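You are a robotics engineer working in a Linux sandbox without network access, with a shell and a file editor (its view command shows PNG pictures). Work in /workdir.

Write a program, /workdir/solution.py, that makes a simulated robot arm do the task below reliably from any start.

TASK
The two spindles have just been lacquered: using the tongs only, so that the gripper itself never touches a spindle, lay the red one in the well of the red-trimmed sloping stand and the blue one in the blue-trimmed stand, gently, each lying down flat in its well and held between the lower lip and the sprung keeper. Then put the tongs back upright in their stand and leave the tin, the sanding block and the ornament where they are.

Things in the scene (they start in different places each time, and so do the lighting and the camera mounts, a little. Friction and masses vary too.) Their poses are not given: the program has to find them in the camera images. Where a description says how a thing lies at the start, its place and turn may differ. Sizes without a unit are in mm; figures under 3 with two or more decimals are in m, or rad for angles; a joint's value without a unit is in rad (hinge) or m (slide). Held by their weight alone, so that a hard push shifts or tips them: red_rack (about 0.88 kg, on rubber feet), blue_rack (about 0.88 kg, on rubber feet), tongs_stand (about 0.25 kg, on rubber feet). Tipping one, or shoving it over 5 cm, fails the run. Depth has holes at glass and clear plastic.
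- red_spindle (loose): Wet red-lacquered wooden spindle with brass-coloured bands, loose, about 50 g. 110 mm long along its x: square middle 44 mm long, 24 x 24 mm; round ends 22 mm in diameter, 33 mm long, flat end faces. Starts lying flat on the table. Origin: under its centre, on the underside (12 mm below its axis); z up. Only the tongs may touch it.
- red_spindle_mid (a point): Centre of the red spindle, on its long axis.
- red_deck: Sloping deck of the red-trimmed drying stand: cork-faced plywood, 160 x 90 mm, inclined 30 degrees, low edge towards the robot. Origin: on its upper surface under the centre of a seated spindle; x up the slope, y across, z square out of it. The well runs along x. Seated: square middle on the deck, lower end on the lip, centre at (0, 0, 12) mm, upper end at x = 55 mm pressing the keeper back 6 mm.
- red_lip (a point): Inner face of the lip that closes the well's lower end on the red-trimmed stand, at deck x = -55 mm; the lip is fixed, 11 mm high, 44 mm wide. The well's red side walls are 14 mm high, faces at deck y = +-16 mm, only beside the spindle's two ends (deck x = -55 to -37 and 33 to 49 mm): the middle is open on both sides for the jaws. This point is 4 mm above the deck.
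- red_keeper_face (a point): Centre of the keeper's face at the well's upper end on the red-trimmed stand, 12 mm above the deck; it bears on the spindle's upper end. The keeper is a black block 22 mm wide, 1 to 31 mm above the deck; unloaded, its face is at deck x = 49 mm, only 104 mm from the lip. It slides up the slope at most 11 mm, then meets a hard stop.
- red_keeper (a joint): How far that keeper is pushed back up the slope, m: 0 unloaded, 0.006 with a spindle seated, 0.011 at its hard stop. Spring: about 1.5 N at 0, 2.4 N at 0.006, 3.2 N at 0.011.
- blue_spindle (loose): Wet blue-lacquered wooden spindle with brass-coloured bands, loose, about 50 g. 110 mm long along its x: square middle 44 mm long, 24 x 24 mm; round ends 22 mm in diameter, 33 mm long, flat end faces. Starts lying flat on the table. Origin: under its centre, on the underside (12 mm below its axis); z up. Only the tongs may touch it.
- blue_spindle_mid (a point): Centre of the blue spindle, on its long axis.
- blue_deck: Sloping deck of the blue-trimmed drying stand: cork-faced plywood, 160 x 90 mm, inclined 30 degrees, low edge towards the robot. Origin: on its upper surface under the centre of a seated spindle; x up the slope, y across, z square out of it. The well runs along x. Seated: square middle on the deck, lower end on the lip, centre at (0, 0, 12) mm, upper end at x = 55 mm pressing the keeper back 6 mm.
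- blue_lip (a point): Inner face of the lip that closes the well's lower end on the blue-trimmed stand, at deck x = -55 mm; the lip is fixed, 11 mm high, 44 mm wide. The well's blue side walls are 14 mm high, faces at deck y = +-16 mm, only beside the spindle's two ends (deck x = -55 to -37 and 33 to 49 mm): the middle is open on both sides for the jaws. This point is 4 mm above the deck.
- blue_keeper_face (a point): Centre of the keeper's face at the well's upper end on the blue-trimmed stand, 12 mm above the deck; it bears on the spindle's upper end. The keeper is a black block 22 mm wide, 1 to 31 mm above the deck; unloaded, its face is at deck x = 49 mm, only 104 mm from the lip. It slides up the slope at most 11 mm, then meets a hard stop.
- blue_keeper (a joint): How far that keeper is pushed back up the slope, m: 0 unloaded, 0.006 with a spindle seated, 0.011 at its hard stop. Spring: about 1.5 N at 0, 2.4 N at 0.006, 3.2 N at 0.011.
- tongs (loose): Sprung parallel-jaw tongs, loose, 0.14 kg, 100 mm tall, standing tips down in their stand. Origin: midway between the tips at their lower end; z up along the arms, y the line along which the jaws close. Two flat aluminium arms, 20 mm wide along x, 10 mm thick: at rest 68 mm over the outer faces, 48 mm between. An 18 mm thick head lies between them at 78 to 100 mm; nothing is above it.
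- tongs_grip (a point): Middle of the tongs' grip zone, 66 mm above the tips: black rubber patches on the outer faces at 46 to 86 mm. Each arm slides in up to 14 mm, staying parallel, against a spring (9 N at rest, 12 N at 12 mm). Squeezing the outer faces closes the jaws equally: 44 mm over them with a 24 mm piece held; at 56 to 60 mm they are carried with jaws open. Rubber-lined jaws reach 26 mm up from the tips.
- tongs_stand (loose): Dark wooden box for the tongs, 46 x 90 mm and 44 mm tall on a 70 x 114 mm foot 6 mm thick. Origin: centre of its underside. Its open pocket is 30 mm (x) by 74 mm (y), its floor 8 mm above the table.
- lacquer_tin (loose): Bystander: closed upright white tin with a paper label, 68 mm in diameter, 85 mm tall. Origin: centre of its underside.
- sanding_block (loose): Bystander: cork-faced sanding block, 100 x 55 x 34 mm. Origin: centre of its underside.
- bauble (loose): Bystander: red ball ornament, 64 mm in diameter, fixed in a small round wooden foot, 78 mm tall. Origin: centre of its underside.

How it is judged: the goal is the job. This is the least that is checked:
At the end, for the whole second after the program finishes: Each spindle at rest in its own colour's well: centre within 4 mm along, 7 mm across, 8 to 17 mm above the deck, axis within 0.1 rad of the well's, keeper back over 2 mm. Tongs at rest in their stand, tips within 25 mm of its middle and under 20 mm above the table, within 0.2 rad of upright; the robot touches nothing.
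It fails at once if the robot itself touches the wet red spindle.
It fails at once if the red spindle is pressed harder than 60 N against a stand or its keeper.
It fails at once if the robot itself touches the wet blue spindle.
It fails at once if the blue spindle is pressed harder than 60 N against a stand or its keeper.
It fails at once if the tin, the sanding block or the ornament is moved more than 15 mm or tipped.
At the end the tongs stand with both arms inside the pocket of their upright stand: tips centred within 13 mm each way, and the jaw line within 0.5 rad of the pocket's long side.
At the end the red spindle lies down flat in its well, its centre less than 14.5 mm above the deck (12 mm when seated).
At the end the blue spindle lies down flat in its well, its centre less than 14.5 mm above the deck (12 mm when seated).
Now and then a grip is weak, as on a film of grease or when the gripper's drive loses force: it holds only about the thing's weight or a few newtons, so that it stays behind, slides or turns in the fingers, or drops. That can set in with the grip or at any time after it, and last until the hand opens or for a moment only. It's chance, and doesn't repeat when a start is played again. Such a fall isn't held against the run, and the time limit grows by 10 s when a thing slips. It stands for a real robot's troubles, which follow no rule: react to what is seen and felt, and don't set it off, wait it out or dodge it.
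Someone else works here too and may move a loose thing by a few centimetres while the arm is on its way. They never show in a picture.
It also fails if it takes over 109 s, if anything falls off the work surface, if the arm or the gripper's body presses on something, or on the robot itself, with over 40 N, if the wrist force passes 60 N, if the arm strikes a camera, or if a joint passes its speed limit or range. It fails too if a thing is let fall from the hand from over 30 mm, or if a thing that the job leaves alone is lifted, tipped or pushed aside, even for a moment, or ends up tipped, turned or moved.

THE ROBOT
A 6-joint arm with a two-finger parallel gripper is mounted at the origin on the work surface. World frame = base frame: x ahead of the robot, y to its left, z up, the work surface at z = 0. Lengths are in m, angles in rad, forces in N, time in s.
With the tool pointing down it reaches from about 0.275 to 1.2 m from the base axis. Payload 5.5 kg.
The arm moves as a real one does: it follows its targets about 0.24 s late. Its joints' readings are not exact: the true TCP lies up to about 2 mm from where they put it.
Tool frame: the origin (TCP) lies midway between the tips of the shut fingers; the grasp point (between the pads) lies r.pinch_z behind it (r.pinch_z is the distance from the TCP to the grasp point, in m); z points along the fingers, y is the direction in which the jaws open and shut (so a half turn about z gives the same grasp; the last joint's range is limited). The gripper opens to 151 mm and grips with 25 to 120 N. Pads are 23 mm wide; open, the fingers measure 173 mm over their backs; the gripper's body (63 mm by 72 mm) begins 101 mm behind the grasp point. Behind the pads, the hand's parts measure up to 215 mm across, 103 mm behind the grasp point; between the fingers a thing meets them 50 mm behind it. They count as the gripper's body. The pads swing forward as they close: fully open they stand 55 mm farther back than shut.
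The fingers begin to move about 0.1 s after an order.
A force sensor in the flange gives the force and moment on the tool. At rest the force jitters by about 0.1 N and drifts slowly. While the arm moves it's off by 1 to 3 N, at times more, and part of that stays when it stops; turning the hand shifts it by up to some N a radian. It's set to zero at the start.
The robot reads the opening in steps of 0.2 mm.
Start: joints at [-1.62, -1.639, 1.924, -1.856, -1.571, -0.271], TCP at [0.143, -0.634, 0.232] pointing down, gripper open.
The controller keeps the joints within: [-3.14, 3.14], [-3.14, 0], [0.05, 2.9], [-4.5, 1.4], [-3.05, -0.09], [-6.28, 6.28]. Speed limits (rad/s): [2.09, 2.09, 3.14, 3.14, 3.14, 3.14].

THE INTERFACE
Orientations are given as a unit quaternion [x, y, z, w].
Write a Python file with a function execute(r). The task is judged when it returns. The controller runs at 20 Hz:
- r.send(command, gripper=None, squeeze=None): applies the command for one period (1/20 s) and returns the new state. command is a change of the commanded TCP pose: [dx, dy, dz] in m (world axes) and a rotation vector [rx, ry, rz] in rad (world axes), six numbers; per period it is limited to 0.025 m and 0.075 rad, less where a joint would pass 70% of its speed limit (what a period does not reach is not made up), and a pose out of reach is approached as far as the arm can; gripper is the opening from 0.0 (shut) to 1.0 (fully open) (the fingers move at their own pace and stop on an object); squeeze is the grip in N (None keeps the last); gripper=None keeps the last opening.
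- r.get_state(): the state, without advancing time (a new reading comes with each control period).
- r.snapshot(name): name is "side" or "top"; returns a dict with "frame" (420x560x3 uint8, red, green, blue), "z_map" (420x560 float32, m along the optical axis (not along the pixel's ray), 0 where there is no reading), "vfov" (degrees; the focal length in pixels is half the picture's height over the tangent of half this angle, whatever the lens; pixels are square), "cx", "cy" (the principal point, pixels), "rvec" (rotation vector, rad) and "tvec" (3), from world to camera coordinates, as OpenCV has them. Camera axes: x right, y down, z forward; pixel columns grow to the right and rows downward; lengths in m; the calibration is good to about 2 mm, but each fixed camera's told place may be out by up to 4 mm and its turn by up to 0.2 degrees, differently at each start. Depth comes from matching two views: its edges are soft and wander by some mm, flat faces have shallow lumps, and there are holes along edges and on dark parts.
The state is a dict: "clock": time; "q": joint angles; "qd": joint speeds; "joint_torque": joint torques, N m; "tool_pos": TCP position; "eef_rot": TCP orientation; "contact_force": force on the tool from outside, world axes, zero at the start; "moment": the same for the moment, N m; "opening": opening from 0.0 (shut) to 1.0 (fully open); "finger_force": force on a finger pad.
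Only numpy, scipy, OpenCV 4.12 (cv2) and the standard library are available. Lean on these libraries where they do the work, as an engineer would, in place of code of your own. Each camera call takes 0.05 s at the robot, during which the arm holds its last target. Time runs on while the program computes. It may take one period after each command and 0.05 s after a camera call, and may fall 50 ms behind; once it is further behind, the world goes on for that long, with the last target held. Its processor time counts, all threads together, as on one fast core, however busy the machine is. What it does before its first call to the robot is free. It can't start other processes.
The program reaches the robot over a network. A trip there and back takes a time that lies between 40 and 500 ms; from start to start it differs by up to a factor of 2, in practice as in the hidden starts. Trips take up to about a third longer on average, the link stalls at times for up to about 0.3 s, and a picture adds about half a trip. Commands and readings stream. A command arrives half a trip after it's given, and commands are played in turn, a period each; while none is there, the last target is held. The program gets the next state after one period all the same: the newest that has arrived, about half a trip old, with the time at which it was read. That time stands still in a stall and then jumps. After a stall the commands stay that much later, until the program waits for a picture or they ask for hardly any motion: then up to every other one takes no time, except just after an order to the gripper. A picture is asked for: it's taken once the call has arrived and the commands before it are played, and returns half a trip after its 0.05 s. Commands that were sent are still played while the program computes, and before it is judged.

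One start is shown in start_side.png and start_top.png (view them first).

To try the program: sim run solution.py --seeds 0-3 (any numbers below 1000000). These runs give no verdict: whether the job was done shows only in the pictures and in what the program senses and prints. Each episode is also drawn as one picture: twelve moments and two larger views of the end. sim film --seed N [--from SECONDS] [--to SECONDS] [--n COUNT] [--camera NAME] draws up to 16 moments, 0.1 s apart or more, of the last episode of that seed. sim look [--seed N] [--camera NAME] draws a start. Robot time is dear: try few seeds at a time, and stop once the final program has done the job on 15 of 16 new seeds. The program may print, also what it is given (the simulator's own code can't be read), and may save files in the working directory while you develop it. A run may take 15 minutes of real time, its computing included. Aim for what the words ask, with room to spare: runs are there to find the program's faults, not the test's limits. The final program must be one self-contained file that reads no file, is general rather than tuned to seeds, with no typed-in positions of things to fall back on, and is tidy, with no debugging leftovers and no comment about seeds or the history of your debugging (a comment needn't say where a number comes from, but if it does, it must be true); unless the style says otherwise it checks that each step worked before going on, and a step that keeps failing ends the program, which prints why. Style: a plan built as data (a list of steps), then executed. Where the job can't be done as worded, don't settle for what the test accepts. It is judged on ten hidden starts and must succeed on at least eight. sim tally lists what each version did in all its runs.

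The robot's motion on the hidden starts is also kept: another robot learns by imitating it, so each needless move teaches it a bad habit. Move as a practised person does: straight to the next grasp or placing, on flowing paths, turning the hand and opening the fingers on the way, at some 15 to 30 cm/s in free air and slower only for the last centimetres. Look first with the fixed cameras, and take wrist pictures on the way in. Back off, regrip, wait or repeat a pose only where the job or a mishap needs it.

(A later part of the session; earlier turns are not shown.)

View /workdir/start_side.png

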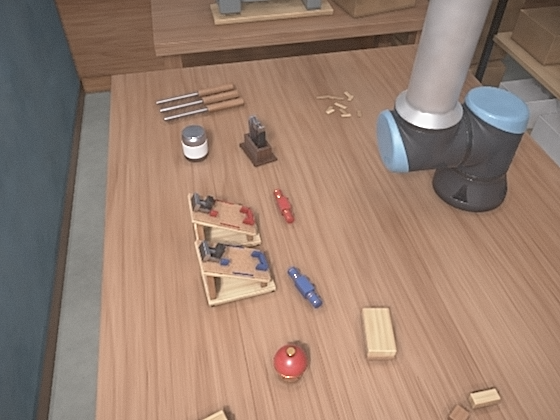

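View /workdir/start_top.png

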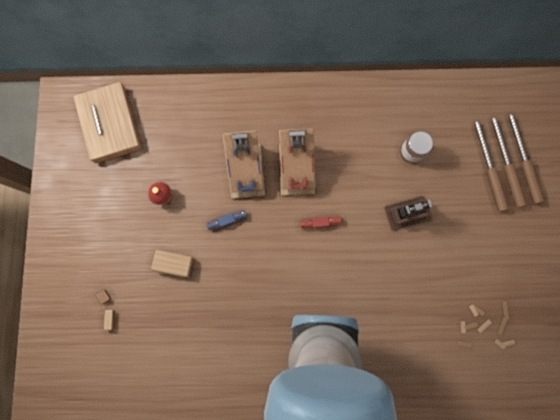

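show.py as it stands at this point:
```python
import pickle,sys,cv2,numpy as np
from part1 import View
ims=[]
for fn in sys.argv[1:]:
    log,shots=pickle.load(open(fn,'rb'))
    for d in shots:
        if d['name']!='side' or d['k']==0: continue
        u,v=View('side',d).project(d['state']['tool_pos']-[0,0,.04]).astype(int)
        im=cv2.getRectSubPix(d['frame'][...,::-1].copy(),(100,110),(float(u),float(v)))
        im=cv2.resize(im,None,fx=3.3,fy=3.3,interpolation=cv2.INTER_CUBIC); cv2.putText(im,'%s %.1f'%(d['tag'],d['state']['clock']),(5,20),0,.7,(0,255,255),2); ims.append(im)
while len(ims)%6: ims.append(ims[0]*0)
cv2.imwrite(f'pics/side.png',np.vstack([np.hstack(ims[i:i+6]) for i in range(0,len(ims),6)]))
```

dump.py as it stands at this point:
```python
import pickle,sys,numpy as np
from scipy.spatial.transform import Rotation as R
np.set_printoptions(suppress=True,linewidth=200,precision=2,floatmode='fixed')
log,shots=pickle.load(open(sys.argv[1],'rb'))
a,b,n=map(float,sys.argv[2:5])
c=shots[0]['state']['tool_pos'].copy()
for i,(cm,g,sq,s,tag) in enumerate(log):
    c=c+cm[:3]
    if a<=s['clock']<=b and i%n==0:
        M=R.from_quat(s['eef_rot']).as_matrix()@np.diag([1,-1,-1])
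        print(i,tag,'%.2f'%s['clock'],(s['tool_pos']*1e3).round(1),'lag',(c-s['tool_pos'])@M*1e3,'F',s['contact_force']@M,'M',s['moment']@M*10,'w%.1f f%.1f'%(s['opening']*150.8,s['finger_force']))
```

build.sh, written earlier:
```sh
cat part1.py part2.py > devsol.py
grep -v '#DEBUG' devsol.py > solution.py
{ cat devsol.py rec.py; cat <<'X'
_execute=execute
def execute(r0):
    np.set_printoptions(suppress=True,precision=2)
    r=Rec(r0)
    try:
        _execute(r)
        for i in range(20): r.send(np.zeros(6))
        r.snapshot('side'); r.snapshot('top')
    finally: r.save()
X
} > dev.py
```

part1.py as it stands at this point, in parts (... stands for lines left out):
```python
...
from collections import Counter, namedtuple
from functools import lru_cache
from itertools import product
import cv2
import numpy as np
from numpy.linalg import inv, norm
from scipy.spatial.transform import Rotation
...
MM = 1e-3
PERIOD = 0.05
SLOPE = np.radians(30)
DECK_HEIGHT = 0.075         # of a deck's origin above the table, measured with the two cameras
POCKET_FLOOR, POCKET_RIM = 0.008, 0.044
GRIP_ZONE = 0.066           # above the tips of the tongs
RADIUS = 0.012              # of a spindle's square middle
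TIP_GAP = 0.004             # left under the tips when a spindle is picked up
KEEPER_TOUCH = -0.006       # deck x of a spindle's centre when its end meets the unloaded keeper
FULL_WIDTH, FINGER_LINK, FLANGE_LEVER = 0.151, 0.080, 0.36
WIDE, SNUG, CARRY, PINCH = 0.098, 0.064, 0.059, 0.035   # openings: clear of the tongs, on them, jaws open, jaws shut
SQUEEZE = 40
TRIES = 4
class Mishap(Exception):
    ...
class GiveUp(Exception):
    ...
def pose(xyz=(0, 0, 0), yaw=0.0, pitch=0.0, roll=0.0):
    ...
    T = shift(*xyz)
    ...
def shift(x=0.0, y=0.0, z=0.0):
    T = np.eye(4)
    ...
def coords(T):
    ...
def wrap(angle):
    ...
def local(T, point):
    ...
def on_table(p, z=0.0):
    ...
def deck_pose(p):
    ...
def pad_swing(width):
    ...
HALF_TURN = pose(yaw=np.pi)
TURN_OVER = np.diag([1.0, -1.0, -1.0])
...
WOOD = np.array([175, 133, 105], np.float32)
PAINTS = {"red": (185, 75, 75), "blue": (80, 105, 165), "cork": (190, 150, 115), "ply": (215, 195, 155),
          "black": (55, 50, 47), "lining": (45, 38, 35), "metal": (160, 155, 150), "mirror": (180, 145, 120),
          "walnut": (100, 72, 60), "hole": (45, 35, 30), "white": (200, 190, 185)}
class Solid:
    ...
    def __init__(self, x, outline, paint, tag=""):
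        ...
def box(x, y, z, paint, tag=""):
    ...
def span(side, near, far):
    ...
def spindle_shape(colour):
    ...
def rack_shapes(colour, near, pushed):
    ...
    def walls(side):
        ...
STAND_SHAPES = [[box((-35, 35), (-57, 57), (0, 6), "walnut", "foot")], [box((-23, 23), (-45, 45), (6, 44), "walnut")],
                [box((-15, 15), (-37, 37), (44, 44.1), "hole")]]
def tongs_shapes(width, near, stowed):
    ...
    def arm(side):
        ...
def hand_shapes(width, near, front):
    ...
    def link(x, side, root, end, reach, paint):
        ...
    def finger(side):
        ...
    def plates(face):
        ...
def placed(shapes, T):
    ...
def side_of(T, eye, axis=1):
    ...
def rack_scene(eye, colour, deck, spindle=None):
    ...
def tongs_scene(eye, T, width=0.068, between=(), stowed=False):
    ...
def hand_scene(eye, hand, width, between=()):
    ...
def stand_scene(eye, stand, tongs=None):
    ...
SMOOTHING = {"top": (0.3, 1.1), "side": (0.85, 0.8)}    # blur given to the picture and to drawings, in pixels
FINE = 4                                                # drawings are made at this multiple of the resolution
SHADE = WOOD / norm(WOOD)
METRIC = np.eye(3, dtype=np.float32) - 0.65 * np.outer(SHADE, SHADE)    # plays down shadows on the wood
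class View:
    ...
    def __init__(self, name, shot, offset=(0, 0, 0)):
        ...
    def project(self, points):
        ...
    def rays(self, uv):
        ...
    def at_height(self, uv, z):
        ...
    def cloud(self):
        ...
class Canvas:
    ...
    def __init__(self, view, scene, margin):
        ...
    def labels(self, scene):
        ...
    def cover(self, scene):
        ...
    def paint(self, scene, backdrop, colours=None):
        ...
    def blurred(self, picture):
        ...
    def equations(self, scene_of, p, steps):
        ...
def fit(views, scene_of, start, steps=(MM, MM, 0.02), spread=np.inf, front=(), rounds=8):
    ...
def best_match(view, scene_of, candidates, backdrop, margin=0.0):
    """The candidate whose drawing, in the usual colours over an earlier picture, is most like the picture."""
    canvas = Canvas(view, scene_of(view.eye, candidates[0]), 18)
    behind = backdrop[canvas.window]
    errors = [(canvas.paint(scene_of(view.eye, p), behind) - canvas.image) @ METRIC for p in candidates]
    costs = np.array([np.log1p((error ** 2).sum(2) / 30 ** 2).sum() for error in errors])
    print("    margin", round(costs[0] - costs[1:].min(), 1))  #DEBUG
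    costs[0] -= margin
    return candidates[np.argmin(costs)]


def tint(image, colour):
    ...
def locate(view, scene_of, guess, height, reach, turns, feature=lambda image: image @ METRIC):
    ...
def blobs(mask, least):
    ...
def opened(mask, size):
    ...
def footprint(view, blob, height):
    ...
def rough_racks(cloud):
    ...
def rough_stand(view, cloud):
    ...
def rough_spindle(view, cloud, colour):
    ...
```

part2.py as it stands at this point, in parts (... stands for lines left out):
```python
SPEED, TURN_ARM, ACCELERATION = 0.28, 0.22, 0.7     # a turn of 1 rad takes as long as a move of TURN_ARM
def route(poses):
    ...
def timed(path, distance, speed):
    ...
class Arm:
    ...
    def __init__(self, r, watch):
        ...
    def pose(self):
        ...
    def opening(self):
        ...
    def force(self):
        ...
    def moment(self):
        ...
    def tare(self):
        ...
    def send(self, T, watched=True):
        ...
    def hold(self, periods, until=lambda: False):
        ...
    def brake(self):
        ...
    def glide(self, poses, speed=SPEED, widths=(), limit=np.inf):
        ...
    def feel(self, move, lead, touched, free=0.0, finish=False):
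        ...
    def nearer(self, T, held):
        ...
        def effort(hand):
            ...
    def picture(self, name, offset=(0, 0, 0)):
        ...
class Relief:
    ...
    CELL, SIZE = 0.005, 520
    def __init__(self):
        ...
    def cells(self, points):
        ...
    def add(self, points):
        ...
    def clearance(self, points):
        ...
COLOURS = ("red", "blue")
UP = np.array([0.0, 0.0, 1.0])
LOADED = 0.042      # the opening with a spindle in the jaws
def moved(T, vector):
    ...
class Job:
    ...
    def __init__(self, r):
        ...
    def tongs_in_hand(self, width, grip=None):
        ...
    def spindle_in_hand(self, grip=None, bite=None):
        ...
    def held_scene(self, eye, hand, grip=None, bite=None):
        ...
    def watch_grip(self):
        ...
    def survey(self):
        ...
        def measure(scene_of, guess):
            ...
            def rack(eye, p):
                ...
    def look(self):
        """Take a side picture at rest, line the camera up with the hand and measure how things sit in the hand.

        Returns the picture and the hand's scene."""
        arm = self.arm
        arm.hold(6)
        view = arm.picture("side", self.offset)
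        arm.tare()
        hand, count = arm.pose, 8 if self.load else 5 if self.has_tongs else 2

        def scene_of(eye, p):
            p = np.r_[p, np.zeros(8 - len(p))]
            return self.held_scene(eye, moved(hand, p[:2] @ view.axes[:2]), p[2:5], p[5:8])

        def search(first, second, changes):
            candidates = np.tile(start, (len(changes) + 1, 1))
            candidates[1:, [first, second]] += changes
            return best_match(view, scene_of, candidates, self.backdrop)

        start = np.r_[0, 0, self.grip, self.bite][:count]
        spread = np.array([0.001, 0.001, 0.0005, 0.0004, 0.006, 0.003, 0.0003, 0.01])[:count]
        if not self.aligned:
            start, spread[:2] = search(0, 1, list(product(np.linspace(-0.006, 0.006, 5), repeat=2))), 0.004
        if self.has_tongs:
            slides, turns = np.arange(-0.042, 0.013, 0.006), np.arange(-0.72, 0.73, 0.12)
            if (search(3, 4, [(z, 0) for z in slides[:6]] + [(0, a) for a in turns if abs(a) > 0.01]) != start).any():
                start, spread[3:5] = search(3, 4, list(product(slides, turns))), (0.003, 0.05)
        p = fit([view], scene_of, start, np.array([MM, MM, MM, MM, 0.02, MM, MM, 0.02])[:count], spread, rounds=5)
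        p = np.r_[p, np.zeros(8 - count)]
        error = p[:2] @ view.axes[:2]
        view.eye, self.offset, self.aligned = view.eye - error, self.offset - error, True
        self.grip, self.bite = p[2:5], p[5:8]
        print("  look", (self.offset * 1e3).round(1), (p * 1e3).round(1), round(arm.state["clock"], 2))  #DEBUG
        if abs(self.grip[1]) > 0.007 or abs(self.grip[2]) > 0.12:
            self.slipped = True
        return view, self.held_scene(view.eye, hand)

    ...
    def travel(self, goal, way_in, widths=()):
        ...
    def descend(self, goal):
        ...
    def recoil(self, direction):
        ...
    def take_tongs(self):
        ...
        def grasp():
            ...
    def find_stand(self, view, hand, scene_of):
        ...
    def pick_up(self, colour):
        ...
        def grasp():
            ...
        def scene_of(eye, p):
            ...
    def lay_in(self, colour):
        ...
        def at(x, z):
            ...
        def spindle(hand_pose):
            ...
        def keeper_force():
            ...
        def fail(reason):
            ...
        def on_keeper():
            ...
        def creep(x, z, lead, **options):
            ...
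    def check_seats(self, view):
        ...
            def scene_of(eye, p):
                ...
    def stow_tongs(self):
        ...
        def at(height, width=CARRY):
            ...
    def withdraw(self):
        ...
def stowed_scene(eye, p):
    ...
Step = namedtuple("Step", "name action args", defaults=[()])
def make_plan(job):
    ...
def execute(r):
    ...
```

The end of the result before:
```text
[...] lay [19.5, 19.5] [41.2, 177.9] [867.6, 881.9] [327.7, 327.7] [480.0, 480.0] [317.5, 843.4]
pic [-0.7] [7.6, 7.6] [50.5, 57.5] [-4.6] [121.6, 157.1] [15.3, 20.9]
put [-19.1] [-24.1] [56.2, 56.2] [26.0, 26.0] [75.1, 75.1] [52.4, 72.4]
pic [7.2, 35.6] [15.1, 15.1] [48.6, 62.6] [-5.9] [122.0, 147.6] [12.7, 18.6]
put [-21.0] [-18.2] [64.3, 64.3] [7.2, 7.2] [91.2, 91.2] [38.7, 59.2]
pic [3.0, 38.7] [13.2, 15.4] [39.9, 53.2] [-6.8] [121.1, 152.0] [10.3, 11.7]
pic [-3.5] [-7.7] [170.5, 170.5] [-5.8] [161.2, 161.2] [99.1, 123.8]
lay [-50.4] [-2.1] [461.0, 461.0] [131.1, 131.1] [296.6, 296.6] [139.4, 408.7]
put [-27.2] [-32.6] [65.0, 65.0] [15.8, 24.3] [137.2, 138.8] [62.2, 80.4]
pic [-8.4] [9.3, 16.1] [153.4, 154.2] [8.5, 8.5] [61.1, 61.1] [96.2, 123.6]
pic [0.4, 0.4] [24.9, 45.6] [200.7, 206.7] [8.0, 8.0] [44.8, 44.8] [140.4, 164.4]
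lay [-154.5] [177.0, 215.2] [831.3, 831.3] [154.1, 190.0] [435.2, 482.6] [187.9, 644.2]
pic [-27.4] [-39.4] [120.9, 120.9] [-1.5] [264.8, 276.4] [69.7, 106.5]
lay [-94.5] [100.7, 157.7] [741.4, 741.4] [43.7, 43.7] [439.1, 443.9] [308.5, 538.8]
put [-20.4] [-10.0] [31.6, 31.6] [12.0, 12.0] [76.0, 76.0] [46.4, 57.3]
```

```bash
cd /workdir; python3 - <<'E'
s=open('part1.py').read()
s=s.replace('''    print("    margin", round(costs[0] - costs[1:].min(), 1))  #DEBUG\n''','')
s=s.replace('''is most like the picture."""
    canvas = Canvas(view, scene_of(view.eye, candidates[0]), 18)''','''is most like the picture.

    The first candidate stands unless another beats it by `margin`."""
    canvas = Canvas(view, scene_of(view.eye, candidates[0]), 18)''')
open('part1.py','w').write(s)
s=open('part2.py').read()
s=s.replace("return best_match(view, scene_of, candidates, self.backdrop)","return best_match(view, scene_of, candidates, self.backdrop, 15 * self.aligned)")
s=s.replace("0.0005, 0.0004, 0.006,","0.001, 0.0004, 0.006,")
open('part2.py','w').write(s)
E
sh build.sh; sim run dev.py --seeds 4-9 | grep -v "^       \(red\|blue\)"
```

```text
seed 4: ran (37.75 s, 1.4 s of it while the program computed)
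  peaks (forces smoothed over 0.04 s; joint_speed as a share of its limit): {'wrist_N': 18.16, 'joint_speed': 0.49}
  printed:
      0.0 s: find the things
      0.5 s: take the tongs
      travel rise 0.0
      look [-0.4 -1.3  1.5] [-0.1  2.   0.   0.   0.   0.   0.   0. ] 4.47
      stand 0.77 [ 2.1 -0.9 -3.4] [-0.6 -0.3 -3.4]
      6.1 s: pick up the red spindle
      travel rise 0.0
      look [-0.5 -1.2  1.4] [-0.1 -0.1  0.8  0.1 -0.1  0.   0.   0. ] 8.8
      spindle 0.79 [ 2.1 -0.5 -9. ] [ 1.6  7.1 -9. ]
      bite 0.04136879310344828 [-2.2  2.2  7.9]
     10.2 s: lay the red spindle in its well
      travel rise 0.0
      look [ 1.2 -1.1  0.8] [ 1.7 -0.7  0.8  0.   1.3 -0.8 -0.   6.1] 12.97
      rack [ 2.6  0.7 -5. ]
      touch -4.4 0.9 [ 4.6  0.  27. ] 0.4
      landed True [ 2.15  0.05 12.89] 4.263836698624668 [-3.63 -0.08  4.4 ]
     17.1 s: pick up the blue spindle
      travel rise 0.01
      look [ 0.  -0.2  0.2] [-1.4 -1.   0.1  0.2 -1.2  0.   0.   0. ] 19.75
      spindle 0.72 [ 1.8  1.4 -0.2] [ 0.5  4.6 -0.2]
      bite 0.04136879310344828 [-2.6 -1.   7.4]
     21.2 s: lay the blue spindle in its well
      travel rise 0.0
      look [ 1.2 -1.4  1.1] [ 1.4  1.3  0.7  0.1 -3.9 -2.7 -0.1 -6.4] 23.98
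      rack [ 2.8  0.4 -1.5]
      touch -6.0 1.1 [ 3.04 -0.   27.  ] 0.4
      landed True [ 1.21  0.04 12.94] 1.6772754377854047 [-0.46  0.52  5.92]
     28.1 s: put the tongs back
      travel rise 0.01
      look [ 0.1 -1.7  1.7] [-1.   0.8  0.5 -0.1 -4.1  0.   0.   0. ] 30.62
      stand 0.87 [  0.9  -3.  -14.5] [ -1.8  -2.4 -14.5]
      seat blue [-1.2 -2.6 -9.6]
      seat red [-0.8 -1.2  3.8]
     33.4 s: withdraw
      look [-0.7 -1.9  2.1] [-0.7  0.5  0.   0.   0.   0.   0.   0. ] 34.86
      tongs [  0.6   0.3 -16.9]
    done
    saved data/run_25155_8504.pkl
seed 5: ran (50.23 s, 3.27 s of it while the program computed)
  peaks (forces smoothed over 0.04 s; joint_speed as a share of its limit): {'wrist_N': 16.43, 'joint_speed': 0.35}
  printed:
      0.0 s: find the things
      0.5 s: take the tongs
      travel rise 0.0
      look [ 0.4 -0.1  0. ] [0.4 0.  0.  0.  0.  0.  0.  0. ] 4.33
      stand 0.77 [ 2.2 -1.2 -3.4] [ 0.5  3.8 -3.4]
      6.0 s: pick up the blue spindle
      travel rise 0.0
      look [ 0.5  0.3 -0.4] [ 0.1 -0.6  0.3  2.6 42.8  0.   0.   0. ] 8.88
      spindle 1.0 [-40.3  53.1 298.1] [ 0.  -0.2 -1.9]
      travel rise 0.0
      look [ 0.2 -0.1  0. ] [-0.2  0.6  0.1  2.1 37.9  0.   0.   0. ] 10.86
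      spindle 1.0 [  49.2   96.4 -375.3] [  4.8   3.5 224.7]
      travel rise 0.0
      look [ 0.7  0.1 -0.2] [ 0.4 -0.4 -1.1  2.2 36.   0.   0.   0. ] 12.83
      spindle 1.0 [-26.3 -20.6  31.4] [-3.6 -7.1 31.4]
      look [ 0.1 -0.   0. ] [-0.6  0.3  0.2  1.9 35.4  0.   0.   0. ] 14.12
      spindle 1.0 [ 44.4  41.6 218.4] [ 1.4 13.9 68.4]
      bite 0.03681275862068965 [ 0.3 -0.1 -0.3]
     16.0 s: the jaws did not close on the blue spindle
     16.0 s: pick up the red spindle
      travel rise 0.0
      look [ 0.4  0.  -0.1] [ 0.3 -0.1 -0.8  1.7 32.   0.   0.   0. ] 17.93
      spindle 1.0 [ 51.8  77.8 -69.6] [-3.  -3.7 80.4]
      travel rise 0.0
      look [ 0.7 -0.  -0.1] [ 0.3 -0.1 -1.8  1.8 30.6  0.   0.   0. ] 19.74
      spindle 1.0 [ 31.   43.6 160.2] [12.7 -0.8 10.2]
      travel rise 0.0
      look [ 0.8  0.2 -0.4] [ 0.1 -0.4 -1.4  1.6 24.3  0.   0.   0. ] 21.5
      spindle 1.0 [ -19.5    7.  -187.5] [  0.5  -8.  -37.5]
      look [ 0.3  0.2 -0.2] [-0.5  0.2 -1.3  1.5 20.   0.   0.   0. ] 22.91
      spindle 1.0 [ 12.   48.6 395.9] [   1.4    0.8 -204.1]
      bite 0.03681275862068965 [ 1.4  0.1 -0.1]
     25.0 s: the jaws did not close on the red spindle
     25.0 s: pick up the blue spindle
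      travel rise 0.0
      look [ 0.5  0.  -0.1] [ 0.2  0.1 -1.2  1.4 18.   0.   0.   0. ] 27.24
      spindle 1.0 [ -0.4  87.3 638.6] [  2.4   9.2 188.6]
      travel rise 0.0
      look [ 0.9  0.3 -0.6] [ 0.3 -0.6 -1.8  1.3 12.2  0.   0.   0. ] 29.27
      spindle 1.0 [-17.3   4.6 155.2] [  0.8  -2.3 155.2]
      look [ 0.7  0.3 -0.5] [-0.2  0.1 -2.   0.9 10.8  0.   0.   0. ] 30.62
      spindle 0.99 [  11.8   23.4 -609.1] [-2.7  2.9 -9.1]
      look [ 0.8  0.3 -0.5] [ 0.2 -0.  -2.1  0.8  7.9  0.   0.   0. ] 32.35
      spindle 1.0 [ -24.1   -7.5 -486.2] [  2.7   2.1 113.8]
      bite 0.03681275862068965 [-1.6  0.2  0.1]
     34.5 s: the jaws did not close on the blue spindle
     34.5 s: pick up the blue spindle
      look [ 0.5  0.  -0.1] [-0.2  0.5 -2.   0.8  4.2  0.   0.   0. ] 35.73
      spindle 1.0 [ 32.2 -12.9  64.2] [ -3.8   8.8 -85.8]
      look [ 1.  -0.  -0.2] [ 0.5 -0.1 -2.   0.8  1.3  0.   0.   0. ] 37.05
      spindle 1.0 [ 27.5   4.5 186.6] [ 3.6 -3.1 36.6]
      look [ 1.9 -0.4  0. ] [ 0.9  0.2 -2.4  0.9  0.5  0.   0.   0. ] 38.43
      spindle 1.0 [  -2.1   -6.  -243.9] [ 3.3 -2.  56.1]
     39.2 s: something is in the way
     39.2 s: pick up the blue spindle
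      look [ 0.9  0.1 -0.3] [-1.1 -0.3 -5.6  1.4 -7.   0.   0.   0. ] 40.15
      spindle 0.99 [ -8.8  39.2 220.2] [ 0.9  0.8 70.2]
      travel rise 0.0
      look [ 0.9  0.2 -0.4] [  0.   -0.2  -5.7   1.8 -18.7   0.    0.    0. ] 41.95
      spindle 1.0 [ -45.1  -11.  -104.1] [-1.3 -8.4 45.9]
      travel rise 0.0
      look [ 0.7  0.2 -0.3] [ -0.2   0.1  -6.1   2.  -23.7   0.    0.    0. ] 43.66
      spindle 1.0 [ 61.6  36.5 192.2] [  -2.8    3.7 -107.8]
      travel rise 0.0
      look [ 1.2  0.7 -1. ] [  0.4  -0.9  -4.1   2.2 -33.6   0.    0.    0. ] 45.42
      spindle 1.0 [  26.3  -14.2 -178.2] [ -5.9  -9.2 -28.2]
      bite 0.036995 [-0.5  0.2  0.2]
     47.2 s: the jaws did not close on the blue spindle
    stopped: 'pick up the blue spindle' failed 4 times, at last because the jaws did not close on the blue spindle
    saved data/run_25167_8505.pkl
seed 6: ran (38.76 s, 2.21 s of it while the program computed)
  peaks (forces smoothed over 0.04 s; joint_speed as a share of its limit): {'wrist_N': 19.51, 'joint_speed': 0.25}
  printed:
      0.0 s: find the things
      0.5 s: take the tongs
      travel rise 0.0
      look [ 3.4  0.3 -1.2] [ 3.3 -1.6  0.   0.   0.   0.   0.   0. ] 4.23
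      stand 0.78 [  3.2   3.7 -18. ] [ -0.5  -0.3 -18. ]
      5.9 s: pick up the red spindle
      travel rise 0.0
      look [ 2.2  0.1 -0.7] [  -1.1    0.7   -0.     5.2 -723.8    0.     0.     0. ] 8.9
      8.9 s: the tongs have shifted in the fingers
      8.9 s: put the tongs down to grip them anew
      travel rise 0.0
      look [ 1.7 -0.4 -0. ] [  -0.4    0.9   -1.    -1.6 -478.2    0.     0.     0. ] 11.98
      stand 0.85 [-2.  -0.5  7.7] [-2.  -0.5  7.7]
     14.2 s: the tongs did not go into their pocket
     14.2 s: put the tongs down to grip them anew
      look [ 1.7 -1.   0.6] [   0.1    0.9    0.7   -1.2 -248.1    0.     0.     0. ] 15.44
      stand 0.87 [  1.2  -1.  -14.5] [ -4.4   0.  -14.5]
     17.5 s: the tongs did not go into their pocket
     17.5 s: put the tongs down to grip them anew
      look [ 2.4 -1.3  0.8] [  0.8   0.3  -0.2   4.5 -43.2   0.    0.    0. ] 18.65
      stand 0.88 [ 0.6 -0.5  2. ] [-2.1 -0.   2. ]
     20.5 s: the tongs did not go into their pocket
     20.5 s: put the tongs down to grip them anew
      look [ 1.8 -1.3  0.9] [ -0.6   0.1  -2.4   4.1 101.2   0.    0.    0. ] 21.63
      stand 0.87 [-0.9 -1.1  1.2] [-3.6 -0.6  1.2]
     24.6 s: take the tongs
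      look [ 2.5 -1.   0.5] [ 0.6 -0.5  0.   0.   0.   0.   0.   0. ] 26.01
      stand 0.77 [ 1.1  0.9 -9.5] [-1.6  1.4 -9.5]
     27.7 s: pick up the red spindle
      travel rise 0.0
      look [ 2.1 -0.  -0.5] [  -0.6   -1.4   -0.1    6.7 -734.5    0.     0.     0. ] 30.68
     30.7 s: the tongs have shifted in the fingers
     30.7 s: put the tongs down to grip them anew
      travel rise 0.0
      look [ 1.5 -0.3 -0.1] [  -0.5    0.5   -0.7    0.1 -484.3    0.     0.     0. ] 33.77
      stand 0.85 [-1.   2.2  5.7] [-4.8 -1.8  5.7]
     35.8 s: the tongs did not go into their pocket
    stopped: 'put the tongs down to grip them anew' failed 4 times, at last because the tongs did not go into their pocket
    saved data/run_25156_8508.pkl
seed 7: ran (43.38 s, 1.62 s of it while the program computed)
  peaks (forces smoothed over 0.04 s; joint_speed as a share of its limit): {'wrist_N': 14.82, 'joint_speed': 0.34}
  printed:
      0.0 s: find the things
      0.4 s: take the tongs
      travel rise 0.0
      look [-1.1  1.8 -1.5] [-1.5 -2.1  0.   0.   0.   0.   0.   0. ] 4.02
      stand 0.76 [ 0.6  3.8 -1.1] [-0.3 -0.9 -1.1]
      5.6 s: pick up the blue spindle
      travel rise 0.0
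      look [-0.2  1.  -0.9] [ 1.1  0.8  0.9 -0.3  0.6  0.   0.   0. ] 8.49
      spindle 1.0 [ -74.4  -78.2 -459.1] [ 0.1 -3.1 -9.1]
      travel rise 0.0
      look [-0.2  1.  -0.9] [-0.   0.   1.2 -0.3  1.9  0.   0.   0. ] 10.42
      spindle 0.89 [ 76.   81.  455.9] [0.5 2.3 5.9]
      travel rise 0.0
      look [ 0.2  1.7 -1.8] [ 0.2 -1.2  1.1 -0.5  2.8  0.   0.   0. ] 12.36
      spindle 1.0 [-28.6 102.7 484.6] [  -8.4   -6.7 -115.4]
      travel rise 0.0
      look [-0.1  1.5 -1.5] [-0.2  0.4  0.9 -0.4  4.1  0.   0.   0. ] 14.28
      spindle 0.78 [  29.  -101.1 -486. ] [  3.1  -3.5 -36. ]
      bite 0.04136879310344828 [0.7 0.7 7.8]
     16.7 s: lay the blue spindle in its well
      travel rise 0.0
      look [ 0.8  0.5 -0.7] [ 1.1  1.1 -0.4 -0.4  4.9  4.  -0.1  0.5] 19.17
      rack [3.2 2.5 0.4]
      touch -6.8 0.8 [ 1.39  0.   27.  ] 0.35000000000000003
      landed True [-0.09  0.1  13.44] 3.002727462528121 [-2.12  0.5   4.27]
     22.8 s: pick up the red spindle
      travel rise 0.01
      look [ 0.2  0.6 -0.6] [-0.6  0.  -0.5 -0.3  3.9  0.   0.   0. ] 25.57
      spindle 0.87 [ 3.2  2.3 11.4] [ 1.   2.8 11.4]
      bite 0.04136879310344828 [-0.6  0.   4. ]
     27.0 s: lay the red spindle in its well
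      travel rise 0.0
      look [ 0.3  0.2 -0.2] [ 0.2  0.6 -0.  -0.2  2.7 -1.7 -0.   5.4] 30.07
      rack [2.3 1.3 1.5]
      touch -6.4 1.0 [ 1.6  0.  27. ] 0.4
      landed True [ 0.47  0.19 13.51] 3.1827408749082085 [-2.18  0.41  3.51]
     33.7 s: put the tongs back
      travel rise 0.01
      look [-1.2  0.8 -0.6] [-1.6 -0.5  1.  -0.1  1.7  0.   0.   0. ] 36.24
      stand 0.85 [-0.2 -1.5  1.6] [-0.2 -1.5  1.6]
      seat blue [-0.2 -1.7 20.1]
      seat red [-0.4 -1.4 -2.3]
     39.0 s: withdraw
      look [-1.4  0.7 -0.4] [-0.2  0.2  0.   0.   0.   0.   0.   0. ] 40.41
      tongs [ 0.6 -0.2 -9.5]
    done
    saved data/run_25159_8509.pkl
seed 8: ran (32.37 s, 1.45 s of it while the program computed)
  peaks (forces smoothed over 0.04 s; joint_speed as a share of its limit): {'wrist_N': 14.7, 'joint_speed': 0.38}
  printed:
      0.0 s: find the things
      0.6 s: take the tongs
      travel rise 0.0
      look [ 3.5  4.3 -5.3] [ 2.4 -7.3  0.   0.   0.   0.   0.   0. ] 4.47
      stand 0.78 [  3.1   8.4 -23. ] [ -2.5  -5.3 -23. ]
      6.3 s: pick up the blue spindle
      travel rise 0.0
      look [ 2.7  3.3 -4. ] [-0.5  1.7  2.5  0.6  2.4  0.   0.   0. ] 9.42
      spindle 1.0 [-71.1 -45.3 203.7] [  0.6  -1.7 -96.3]
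      travel rise 0.0
      look [ 2.4  2.8 -3.4] [-0.2  0.8  2.3  0.8  4.8  0.   0.   0. ] 11.47
      spindle 1.0 [-66.9 -36.7 238.9] [ 7.1 -5.8 88.9]
      travel rise 0.0
      look [ 2.1  2.9 -3.5] [-0.3 -0.1  1.8  1.   6.4  0.   0.   0. ] 13.32
      spindle 1.0 [ 46.3  19.1 127.2] [  -1.4    1.7 -172.8]
      travel rise 0.0
      look [ 2.1  2.9 -3.5] [-0.  -0.1  1.9  1.   7.6  0.   0.   0. ] 15.12
      spindle 1.0 [-23.1  39.5 623.8] [-12.4   5.6  23.8]
      bite 0.03681275862068965 [ 5.  -0.7 -0.5]
     17.5 s: the jaws did not close on the blue spindle
     17.5 s: pick up the blue spindle
      look [ 2.5  2.  -2.7] [0.6 1.2 2.  0.7 6.4 0.  0.  0. ] 18.83
      spindle 1.0 [ 19.8 -46.3 176.4] [  1.5  -2.8 176.4]
      travel rise 0.0
      look [ 2.9  2.7 -3.5] [ 0.2 -1.1  1.7  1.   6.1  0.   0.   0. ] 20.58
      spindle 1.0 [ -3.4   8.8 295.8] [  -5.7   -6.6 -154.2]
      bite 0.03735948275862069 [ 2.2  1.6 -0.6]
     22.4 s: the jaws did not close on the blue spindle
     22.4 s: pick up the blue spindle
      look [ 1.6  2.6 -3.1] [-1.2  0.6  1.5  1.   7.9  0.   0.   0. ] 23.69
      spindle 1.0 [  -5.2   47.2 -154.1] [ -15.6   -0.7 -154.1]
      travel rise 0.0
      look [ 1.7  2.8 -3.3] [ 0.1 -0.3  1.   1.3  5.8  0.   0.   0. ] 25.44
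      spindle 1.0 [  9.8 -48.  325.9] [ 4.  -0.1 25.9]
      travel rise 0.0
      look [ 2.   3.2 -3.8] [ 0.2 -0.6  0.5  1.3  5.6  0.   0.   0. ] 27.22
      spindle 0.92 [-77.8  12.7 644.8] [-2.1 -0.8 44.8]
      travel rise 0.0
      look [ 2.3  2.8 -3.4] [0.4 0.4 0.5 1.2 1.2 0.  0.  0. ] 29.27
     29.3 s: the blue spindle is not where it was
    stopped: dev stop
    saved data/run_25182_10340.pkl
seed 9: ran (42.03 s, 1.62 s of it while the program computed)
  peaks (forces smoothed over 0.04 s; joint_speed as a share of its limit): {'wrist_N': 17.35, 'joint_speed': 0.39}; upsets: ['red_spindle was moved 22 mm at 5.3 s']
  printed:
      0.0 s: find the things
      0.4 s: take the tongs
      travel rise 0.0
      look [-2.3 -2.8  3.4] [-1.8  4.6  0.   0.   0.   0.   0.   0. ] 4.08
      stand 0.78 [-2.7 -2.1 -0.7] [-1.9  2.5 -0.7]
      5.7 s: pick up the red spindle
      travel rise 0.0
      look [-1.8 -3.   3.5] [ 0.5  0.2 -0.7  0.   1.5  0.   0.   0. ] 8.54
      spindle 0.86 [-52.7  63.5 377.7] [-1.1  9.6 77.7]
      travel rise 0.0
      look [-1.9 -3.2  3.7] [-0.1  0.2 -0.4 -0.1  2.1  0.   0.   0. ] 10.33
      spindle 1.0 [  53.9   55.4 -308.1] [-5.1 -4.6 -8.1]
      travel rise 0.0
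      look [-1.2 -3.   3.4] [ 0.7 -0.4 -1.1 -0.   0.9  0.   0.   0. ] 12.05
      spindle 1.0 [-54.4 -68.4 288.6] [ -0.9   0.5 -11.4]
      travel rise 0.0
      look [-1.9 -3.5  4.1] [-0.6  1.  -0.6 -0.2  2.1  0.   0.   0. ] 13.81
      spindle 0.73 [  29.9  -65.3 -390.5] [ 2.8  4.4 59.5]
      bite 0.041733275862068965 [-5.1  4.6 22.6]
     15.9 s: lay the red spindle in its well
      travel rise 0.0
      look [-0.8 -4.   4.3] [ 1.2  0.4 -1.1 -0.3  2.5 -0.5 -0.  -1.6] 18.14
      rack [-1.9 -4.3  0.8]
      touch -6.1 1.0 [ 1.97 -0.   27.  ] 0.35000000000000003
      landed True [ 0.76  0.2  13.55] 4.527748841488282 [-3.29  0.84  4.9 ]
     21.7 s: pick up the blue spindle
      travel rise 0.01
      look [-1.1 -2.9  3.2] [-0.5 -1.6 -1.5 -0.2  1.   0.   0.   0. ] 24.45
      spindle 0.83 [ -2.6  -1.7 -15.8] [  1.1   3.9 -15.8]
      bite 0.041733275862068965 [-8.   0.2 22.6]
     25.8 s: lay the blue spindle in its well
      travel rise 0.0
      look [ 0.1 -3.3  3.4] [ 1.2  0.3 -1.4 -0.6  1.1 -1.4 -0.2  0.1] 28.19
      rack [-1.5 -3.2 -0.5]
      touch -6.0 1.0 [ 3. -0. 27.] 0.35000000000000003
      landed True [ 0.83  0.06 12.89] 3.7669502472862613 [-3.41  0.65  7.24]
     31.9 s: put the tongs back
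      travel rise 0.01
      look [-2.5 -3.5  4.2] [-2.5  1.  -0.6 -0.7 -0.6  0.   0.   0. ] 34.99
      stand 0.84 [-0.4 -0.9  1.8] [-0.4 -0.9  1.8]
      seat blue [ 0.1 -0.9  2.6]
      seat red [-0.6 -0.7  0.9]
     37.7 s: withdraw
      look [-3.  -4.3  5.1] [-0.4  1.2  0.   0.   0.   0.   0.   0. ] 39.18
      tongs [  3.6  -0.8 -45.6]
    done
    saved data/run_25190_10385.pkl
seed 4 drawn, picture: /workdir/pics/film_18_4.png
seed 5 drawn, picture: /workdir/pics/film_18_5.png
seed 6 drawn, picture: /workdir/pics/film_18_6.png
seed 7 drawn, picture: /workdir/pics/film_18_7.png
seed 8 drawn, picture: /workdir/pics/film_18_8.png
seed 9 drawn, picture: /workdir/pics/film_18_9.png
6 run
```

```bash
cd /workdir; python3 show.py data/run_25156_8508.pkl; python3 dump.py data/run_25190_10385.pkl 24.9 26.5 1;  python3 dump.py data/run_25190_10385.pkl 4.9 6.6 2; python3 dump.py data/run_25155_8504.pkl 20.6 21.6 1
```

View /workdir/pics/side.png

```text
437 pick up the  24.93 [508.60 158.20  98.20] lag [ -1.97   1.66 -25.07] F [ 1.03  8.35 -1.36] M [-0.66 -0.01 -1.32] w59.0 f9.5
438 pick up the  24.98 [508.50 158.10  96.70] lag [ -1.85   1.56 -30.03] F [ 1.63  7.88 -0.41] M [-0.57  0.02 -1.37] w59.0 f9.5
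439 pick up the  25.02 [508.20 157.90  94.20] lag [ -1.60   1.37 -33.63] F [ 1.57  8.13 -1.26] M [-0.66 -0.01 -1.34] w59.0 f9.5
440 pick up the  25.07 [507.90 157.70  90.80] lag [ -1.30   1.15 -35.26] F [ 0.97  8.03 -0.62] M [-0.54  0.04 -1.28] w59.0 f9.5
441 pick up the  25.12 [507.50 157.50  86.50] lag [ -1.00   0.90 -34.27] F [ 2.08  8.26 -0.72] M [-0.42  0.19 -1.31] w59.0 f9.5
442 pick up the  25.18 [507.30 157.40  81.50] lag [ -0.76   0.71 -31.21] F [ 1.36  8.04 -0.29] M [-0.33  0.20 -1.28] w59.0 f9.5
443 pick up the  25.23 [507.10 157.20  76.20] lag [ -0.55   0.54 -26.57] F [ 1.11  8.27 -2.36] M [-0.45  0.16 -1.26] w59.0 f9.5
444 pick up the  25.27 [506.80 157.10  70.80] lag [ -0.38   0.38 -21.41] F [ 0.49  7.89 -2.27] M [-0.51  0.05 -1.26] w59.0 f9.5
445 pick up the  25.32 [506.60 157.10  65.80] lag [ -0.24   0.21 -16.36] F [ 1.07  8.60 -2.18] M [-0.44  0.12 -1.37] w59.0 f9.5
446 pick up the  25.38 [506.50 157.00  61.40] lag [ -0.13   0.06 -12.00] F [ 1.53  7.76 -2.34] M [-0.54  0.06 -1.25] w59.0 f9.5
447 pick up the  25.43 [506.30 157.00  57.90] lag [-0.05 -0.06 -8.50] F [ 0.63  7.85 -2.06] M [-0.48 -0.01 -1.24] w59.0 f9.5
448 pick up the  25.47 [506.30 157.00  55.70] lag [-0.01 -0.11 -6.29] F [ 0.86  7.24 -2.26] M [-0.53 -0.01 -1.11] w59.0 f9.5
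449 pick up the  25.52 [506.20 157.00  53.40] lag [ 0.04 -0.17 -3.97] F [ 0.99  7.41 -2.11] M [-0.47  0.05 -1.18] w59.0 f9.5
450 pick up the  25.52 [506.20 157.00  53.40] lag [ 0.04 -0.17 -3.97] F [ 0.99  7.41 -2.11] M [-0.47  0.05 -1.18] w59.0 f9.5
451 pick up the  25.62 [506.20 157.00  51.10] lag [ 0.05 -0.18 -1.73] F [ 1.09  7.67 -1.38] M [-0.51  0.04 -1.31] w59.0 f9.5
452 pick up the  25.68 [506.20 157.00  50.50] lag [ 0.05 -0.17 -1.12] F [ 1.00  7.41 -1.51] M [-0.46  0.08 -1.23] w59.0 f9.5
453 pick up the  25.73 [506.20 157.00  50.10] lag [ 0.05 -0.15 -0.71] F [ 1.00  7.03 -1.64] M [-0.64  0.00 -1.16] w55.3 f11.2
454 pick up the  25.77 [506.20 157.00  49.90] lag [ 0.05 -0.14 -0.47] F [ 0.74  7.75 -1.64] M [-0.64 -0.08 -1.26] w49.0 f12.0
455 pick up the  25.82 [506.30 157.00  49.70] lag [ 0.03 -0.09 -0.32] F [-1.29 14.92 21.00] M [27.52  8.33 -0.88] w41.7 f38.9
456 lay the blue 25.88 [506.60 157.00  49.90] lag [-0.09  0.23 -0.06] F [-0.17 10.40  7.63] M [10.11  3.97 -1.34] w41.3 f41.0
457 lay the blue 25.93 [506.60 157.00  49.90] lag [-0.10  0.26  1.14] F [-0.43 10.81  8.71] M [12.99  5.34 -1.36] w41.3 f41.1
458 lay the blue 25.98 [506.70 157.00  49.90] lag [-0.12  0.32  3.77] F [-0.14 10.31  8.16] M [10.28  4.76 -1.34] w41.3 f41.1
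459 lay the blue 26.02 [506.70 156.90  49.90] lag [-0.12  0.35  7.99] F [-0.17 10.22  8.29] M [10.04  4.69 -1.36] w41.3 f41.1
460 lay the blue 26.07 [506.70 156.90  49.90] lag [-0.10  0.32 14.06] F [0.25 9.31 4.68] M [ 4.26  2.57 -1.34] w41.3 f40.7
461 lay the blue 26.12 [506.60 156.90  50.00] lag [-0.05  0.22 21.84] F [ 1.05  7.31 -2.06] M [-1.63 -0.44 -1.31] w41.3 f40.9
462 lay the blue 26.18 [506.20 157.00  50.50] lag [ 0.08 -0.13 30.54] F [ 1.27  7.82 -3.08] M [-0.30  0.06 -1.31] w41.3 f40.9
463 lay the blue 26.23 [506.10 157.00  51.90] lag [ 0.23 -0.42 38.66] F [ 1.15  7.61 -3.10] M [-0.48  0.03 -1.26] w41.3 f40.9
464 lay the blue 26.27 [506.00 157.00  53.80] lag [ 0.66 -1.18 44.88] F [ 1.45  7.66 -3.57] M [-0.51  0.06 -1.23] w41.3 f40.9
465 lay the blue 26.32 [506.00 157.00  57.90] lag [ 1.29 -2.28 47.34] F [ 1.62  7.43 -3.60] M [-0.48 -0.05 -1.21] w41.3 f40.9
466 lay the blue 26.38 [506.00 157.00  62.90] lag [ 2.07 -3.66 48.20] F [ 1.54  7.43 -3.93] M [-0.45 -0.18 -1.35] w41.3 f40.9
467 lay the blue 26.42 [506.10 157.00  68.00] lag [ 3.00 -5.24 48.39] F [ 1.24  7.75 -3.77] M [-0.37 -0.20 -1.31] w41.3 f41.0
468 lay the blue 26.48 [506.60 157.00  76.00] lag [ 4.03 -6.75 44.94] F [ 2.20  7.58 -2.39] M [-0.46 -0.52 -1.39] w41.3 f41.0
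78 take the ton 4.91 [ 533.90 -234.40   98.90] lag [ -0.64  -0.32 -42.93] F [-1.73  4.65  0.72] M [-0.35 -0.05 -0.37] w97.9 f0.0
80 take the ton 5.02 [ 533.60 -234.60   85.60] lag [ -0.45  -0.06 -35.77] F [-2.14  3.31 -0.50] M [-0.15 -0.04 -0.18] w97.9 f0.0
82 take the ton 5.11 [ 533.50 -234.70   74.50] lag [ -0.34   0.03 -26.04] F [-2.00  3.73 -0.10] M [-0.37 -0.20 -0.26] w97.9 f0.0
84 take the ton 5.21 [ 533.30 -234.60   63.70] lag [ -0.18   0.04 -15.32] F [-2.34  3.56 -0.41] M [-0.20 -0.05 -0.19] w97.9 f0.0
86 take the ton 5.32 [ 533.20 -234.50   55.70] lag [ 0.03 -0.03 -7.33] F [-1.54  3.08 -1.32] M [-0.25 -0.19 -0.19] w97.9 f0.0
88 take the ton 5.42 [ 533.10 -234.50   51.80] lag [ 0.08 -0.04 -3.39] F [-1.53  3.88 -0.56] M [-0.26 -0.20 -0.26] w97.9 f0.0
90 take the ton 5.52 [ 533.10 -234.50   49.90] lag [ 0.05 -0.03 -1.53] F [-2.17  2.99 -0.58] M [-0.28 -0.34 -0.16] w94.1 f0.0
92 take the ton 5.62 [ 533.20 -234.60   49.20] lag [-0.03  0.07 -0.74] F [-2.19  2.11  0.07] M [-3.52 -0.48 -0.19] w78.3 f0.1
94 take the ton 5.72 [ 533.70 -235.00   49.30] lag [-0.59  0.33 -0.90] F [-4.27  4.46 16.45] M [ 6.64 12.60 -0.24] w64.8 f12.3
96 pick up the  5.82 [ 533.80 -235.10   49.40] lag [-0.78  0.39  0.61] F [-5.36  4.88 15.76] M [ 7.56 15.21 -0.21] w64.2 f12.5
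98 pick up the  5.92 [ 533.90 -235.10   49.40] lag [-0.79  0.39  7.47] F [-6.01  4.91 16.15] M [ 8.26 16.64 -0.23] w64.2 f12.5
100 pick up the  6.02 [ 533.70 -235.00   49.60] lag [-0.60  0.28 21.28] F [-2.14  4.33  4.98] M [ 2.52  1.21 -0.13] w64.2 f10.7
102 pick up the  6.12 [ 533.00 -234.40   51.00] lag [ 0.15 -0.07 38.54] F [-2.43  3.57 -3.07] M [-0.19  0.09 -0.21] w64.2 f10.0
104 pick up the  6.22 [ 532.90 -234.30   57.00] lag [-0.29  1.96 48.65] F [-1.65  4.00 -3.99] M [-0.31 -0.24 -0.24] w64.2 f10.0
106 pick up the  6.31 [ 533.00 -234.40   67.00] lag [-2.42  9.34 50.00] F [-2.17  3.18 -2.77] M [-0.37 -0.32 -0.07] w59.3 f10.6
108 pick up the  6.41 [ 533.30 -234.20   81.30] lag [-5.84 21.04 44.08] F [-2.53  3.41 -2.63] M [-1.14 -0.52 -0.24] w59.2 f10.6
110 pick up the  6.52 [ 533.40 -231.70   96.90] lag [-8.60 32.99 33.87] F [-0.96  3.87 -2.12] M [-1.69 -0.63 -0.22] w59.2 f10.6
361 pick up the  20.61 [464.00 225.10  73.80] lag [  0.30  -0.18 -24.81] F [ 3.43 -9.74 -0.80] M [-3.17 -1.13  1.10] w59.0 f9.5
362 pick up the  20.66 [464.00 225.20  68.50] lag [  0.21  -0.14 -19.49] F [  3.91 -10.02  -1.14] M [-3.25 -1.19  1.19] w59.0 f9.5
363 pick up the  20.71 [464.00 225.20  63.70] lag [  0.13  -0.16 -14.66] F [ 2.78 -9.37 -1.13] M [-3.09 -1.02  1.16] w59.0 f9.5
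364 pick up the  20.76 [463.90 225.30  59.60] lag [  0.07  -0.21 -10.60] F [ 3.03 -9.62 -2.38] M [-2.94 -1.14  1.10] w59.0 f9.5
365 pick up the  20.81 [463.90 225.30  56.40] lag [ 0.03 -0.25 -7.42] F [ 2.58 -9.37 -1.10] M [-3.04 -0.87  1.09] w59.0 f9.5
366 pick up the  20.86 [463.90 225.30  54.10] lag [ 0.00 -0.25 -5.12] F [  3.22 -10.29  -1.36] M [-3.13 -0.99  1.10] w59.0 f9.5
367 pick up the  20.91 [463.80 225.30  52.40] lag [-0.02 -0.25 -3.43] F [ 3.43 -9.44 -1.37] M [-2.92 -1.23  1.18] w59.0 f9.5
368 pick up the  20.96 [463.90 225.40  51.30] lag [-0.03 -0.23 -2.27] F [ 3.77 -9.54 -0.97] M [-2.94 -1.22  1.18] w59.0 f9.5
369 pick up the  21.01 [463.90 225.40  50.50] lag [-0.03 -0.21 -1.48] F [ 4.01 -9.41 -1.65] M [-2.76 -1.30  1.15] w59.0 f9.5
370 pick up the  21.06 [463.90 225.40  50.00] lag [-0.03 -0.19 -0.95] F [ 3.79 -9.40 -1.19] M [-2.94 -1.12  1.09] w58.4 f10.7
371 pick up the  21.11 [463.90 225.40  49.60] lag [-0.03 -0.16 -0.60] F [ 3.73 -9.33 -1.15] M [-2.91 -1.24  1.09] w51.5 f11.6
372 pick up the  21.16 [463.90 225.40  49.40] lag [-0.03 -0.16 -0.36] F [ 3.83 -8.32  0.48] M [ 1.70 -1.41  1.15] w43.7 f13.3
373 pick up the  21.21 [464.30 225.40  49.50] lag [ 0.04  0.21 -0.52] F [ 3.69 -7.30  6.40] M [ 5.94 -3.32  1.13] w41.3 f40.9
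374 lay the blue 21.26 [464.30 225.40  49.50] lag [ 0.05  0.25 -0.05] F [ 4.16 -6.94  9.29] M [ 8.42 -3.74  1.11] w41.3 f41.1
375 lay the blue 21.31 [464.40 225.50  49.50] lag [0.06 0.31 1.14] F [ 3.78 -7.00  9.58] M [ 8.61 -3.87  1.12] w41.3 f41.1
376 lay the blue 21.36 [464.40 225.50  49.50] lag [0.06 0.35 3.77] F [ 4.29 -6.58  9.71] M [ 9.26 -4.01  1.07] w41.3 f41.2
377 lay the blue 21.42 [464.50 225.50  49.50] lag [0.06 0.38 8.00] F [ 4.13 -6.75  9.91] M [ 9.28 -4.12  1.10] w41.3 f41.2
378 lay the blue 21.46 [464.50 225.50  49.50] lag [ 0.05  0.37 14.09] F [ 4.00 -7.28  8.44] M [ 6.92 -3.69  1.05] w41.3 f41.0
379 lay the blue 21.51 [464.40 225.50  49.60] lag [ 0.02  0.31 21.66] F [  3.94 -10.40   1.38] M [-6.31 -1.69  1.11] w41.3 f40.5
380 lay the blue 21.56 [464.10 225.40  49.80] lag [-0.04 -0.01 29.57] F [ 3.86 -9.08 -1.63] M [-2.68 -1.13  1.16] w41.3 f41.0
```

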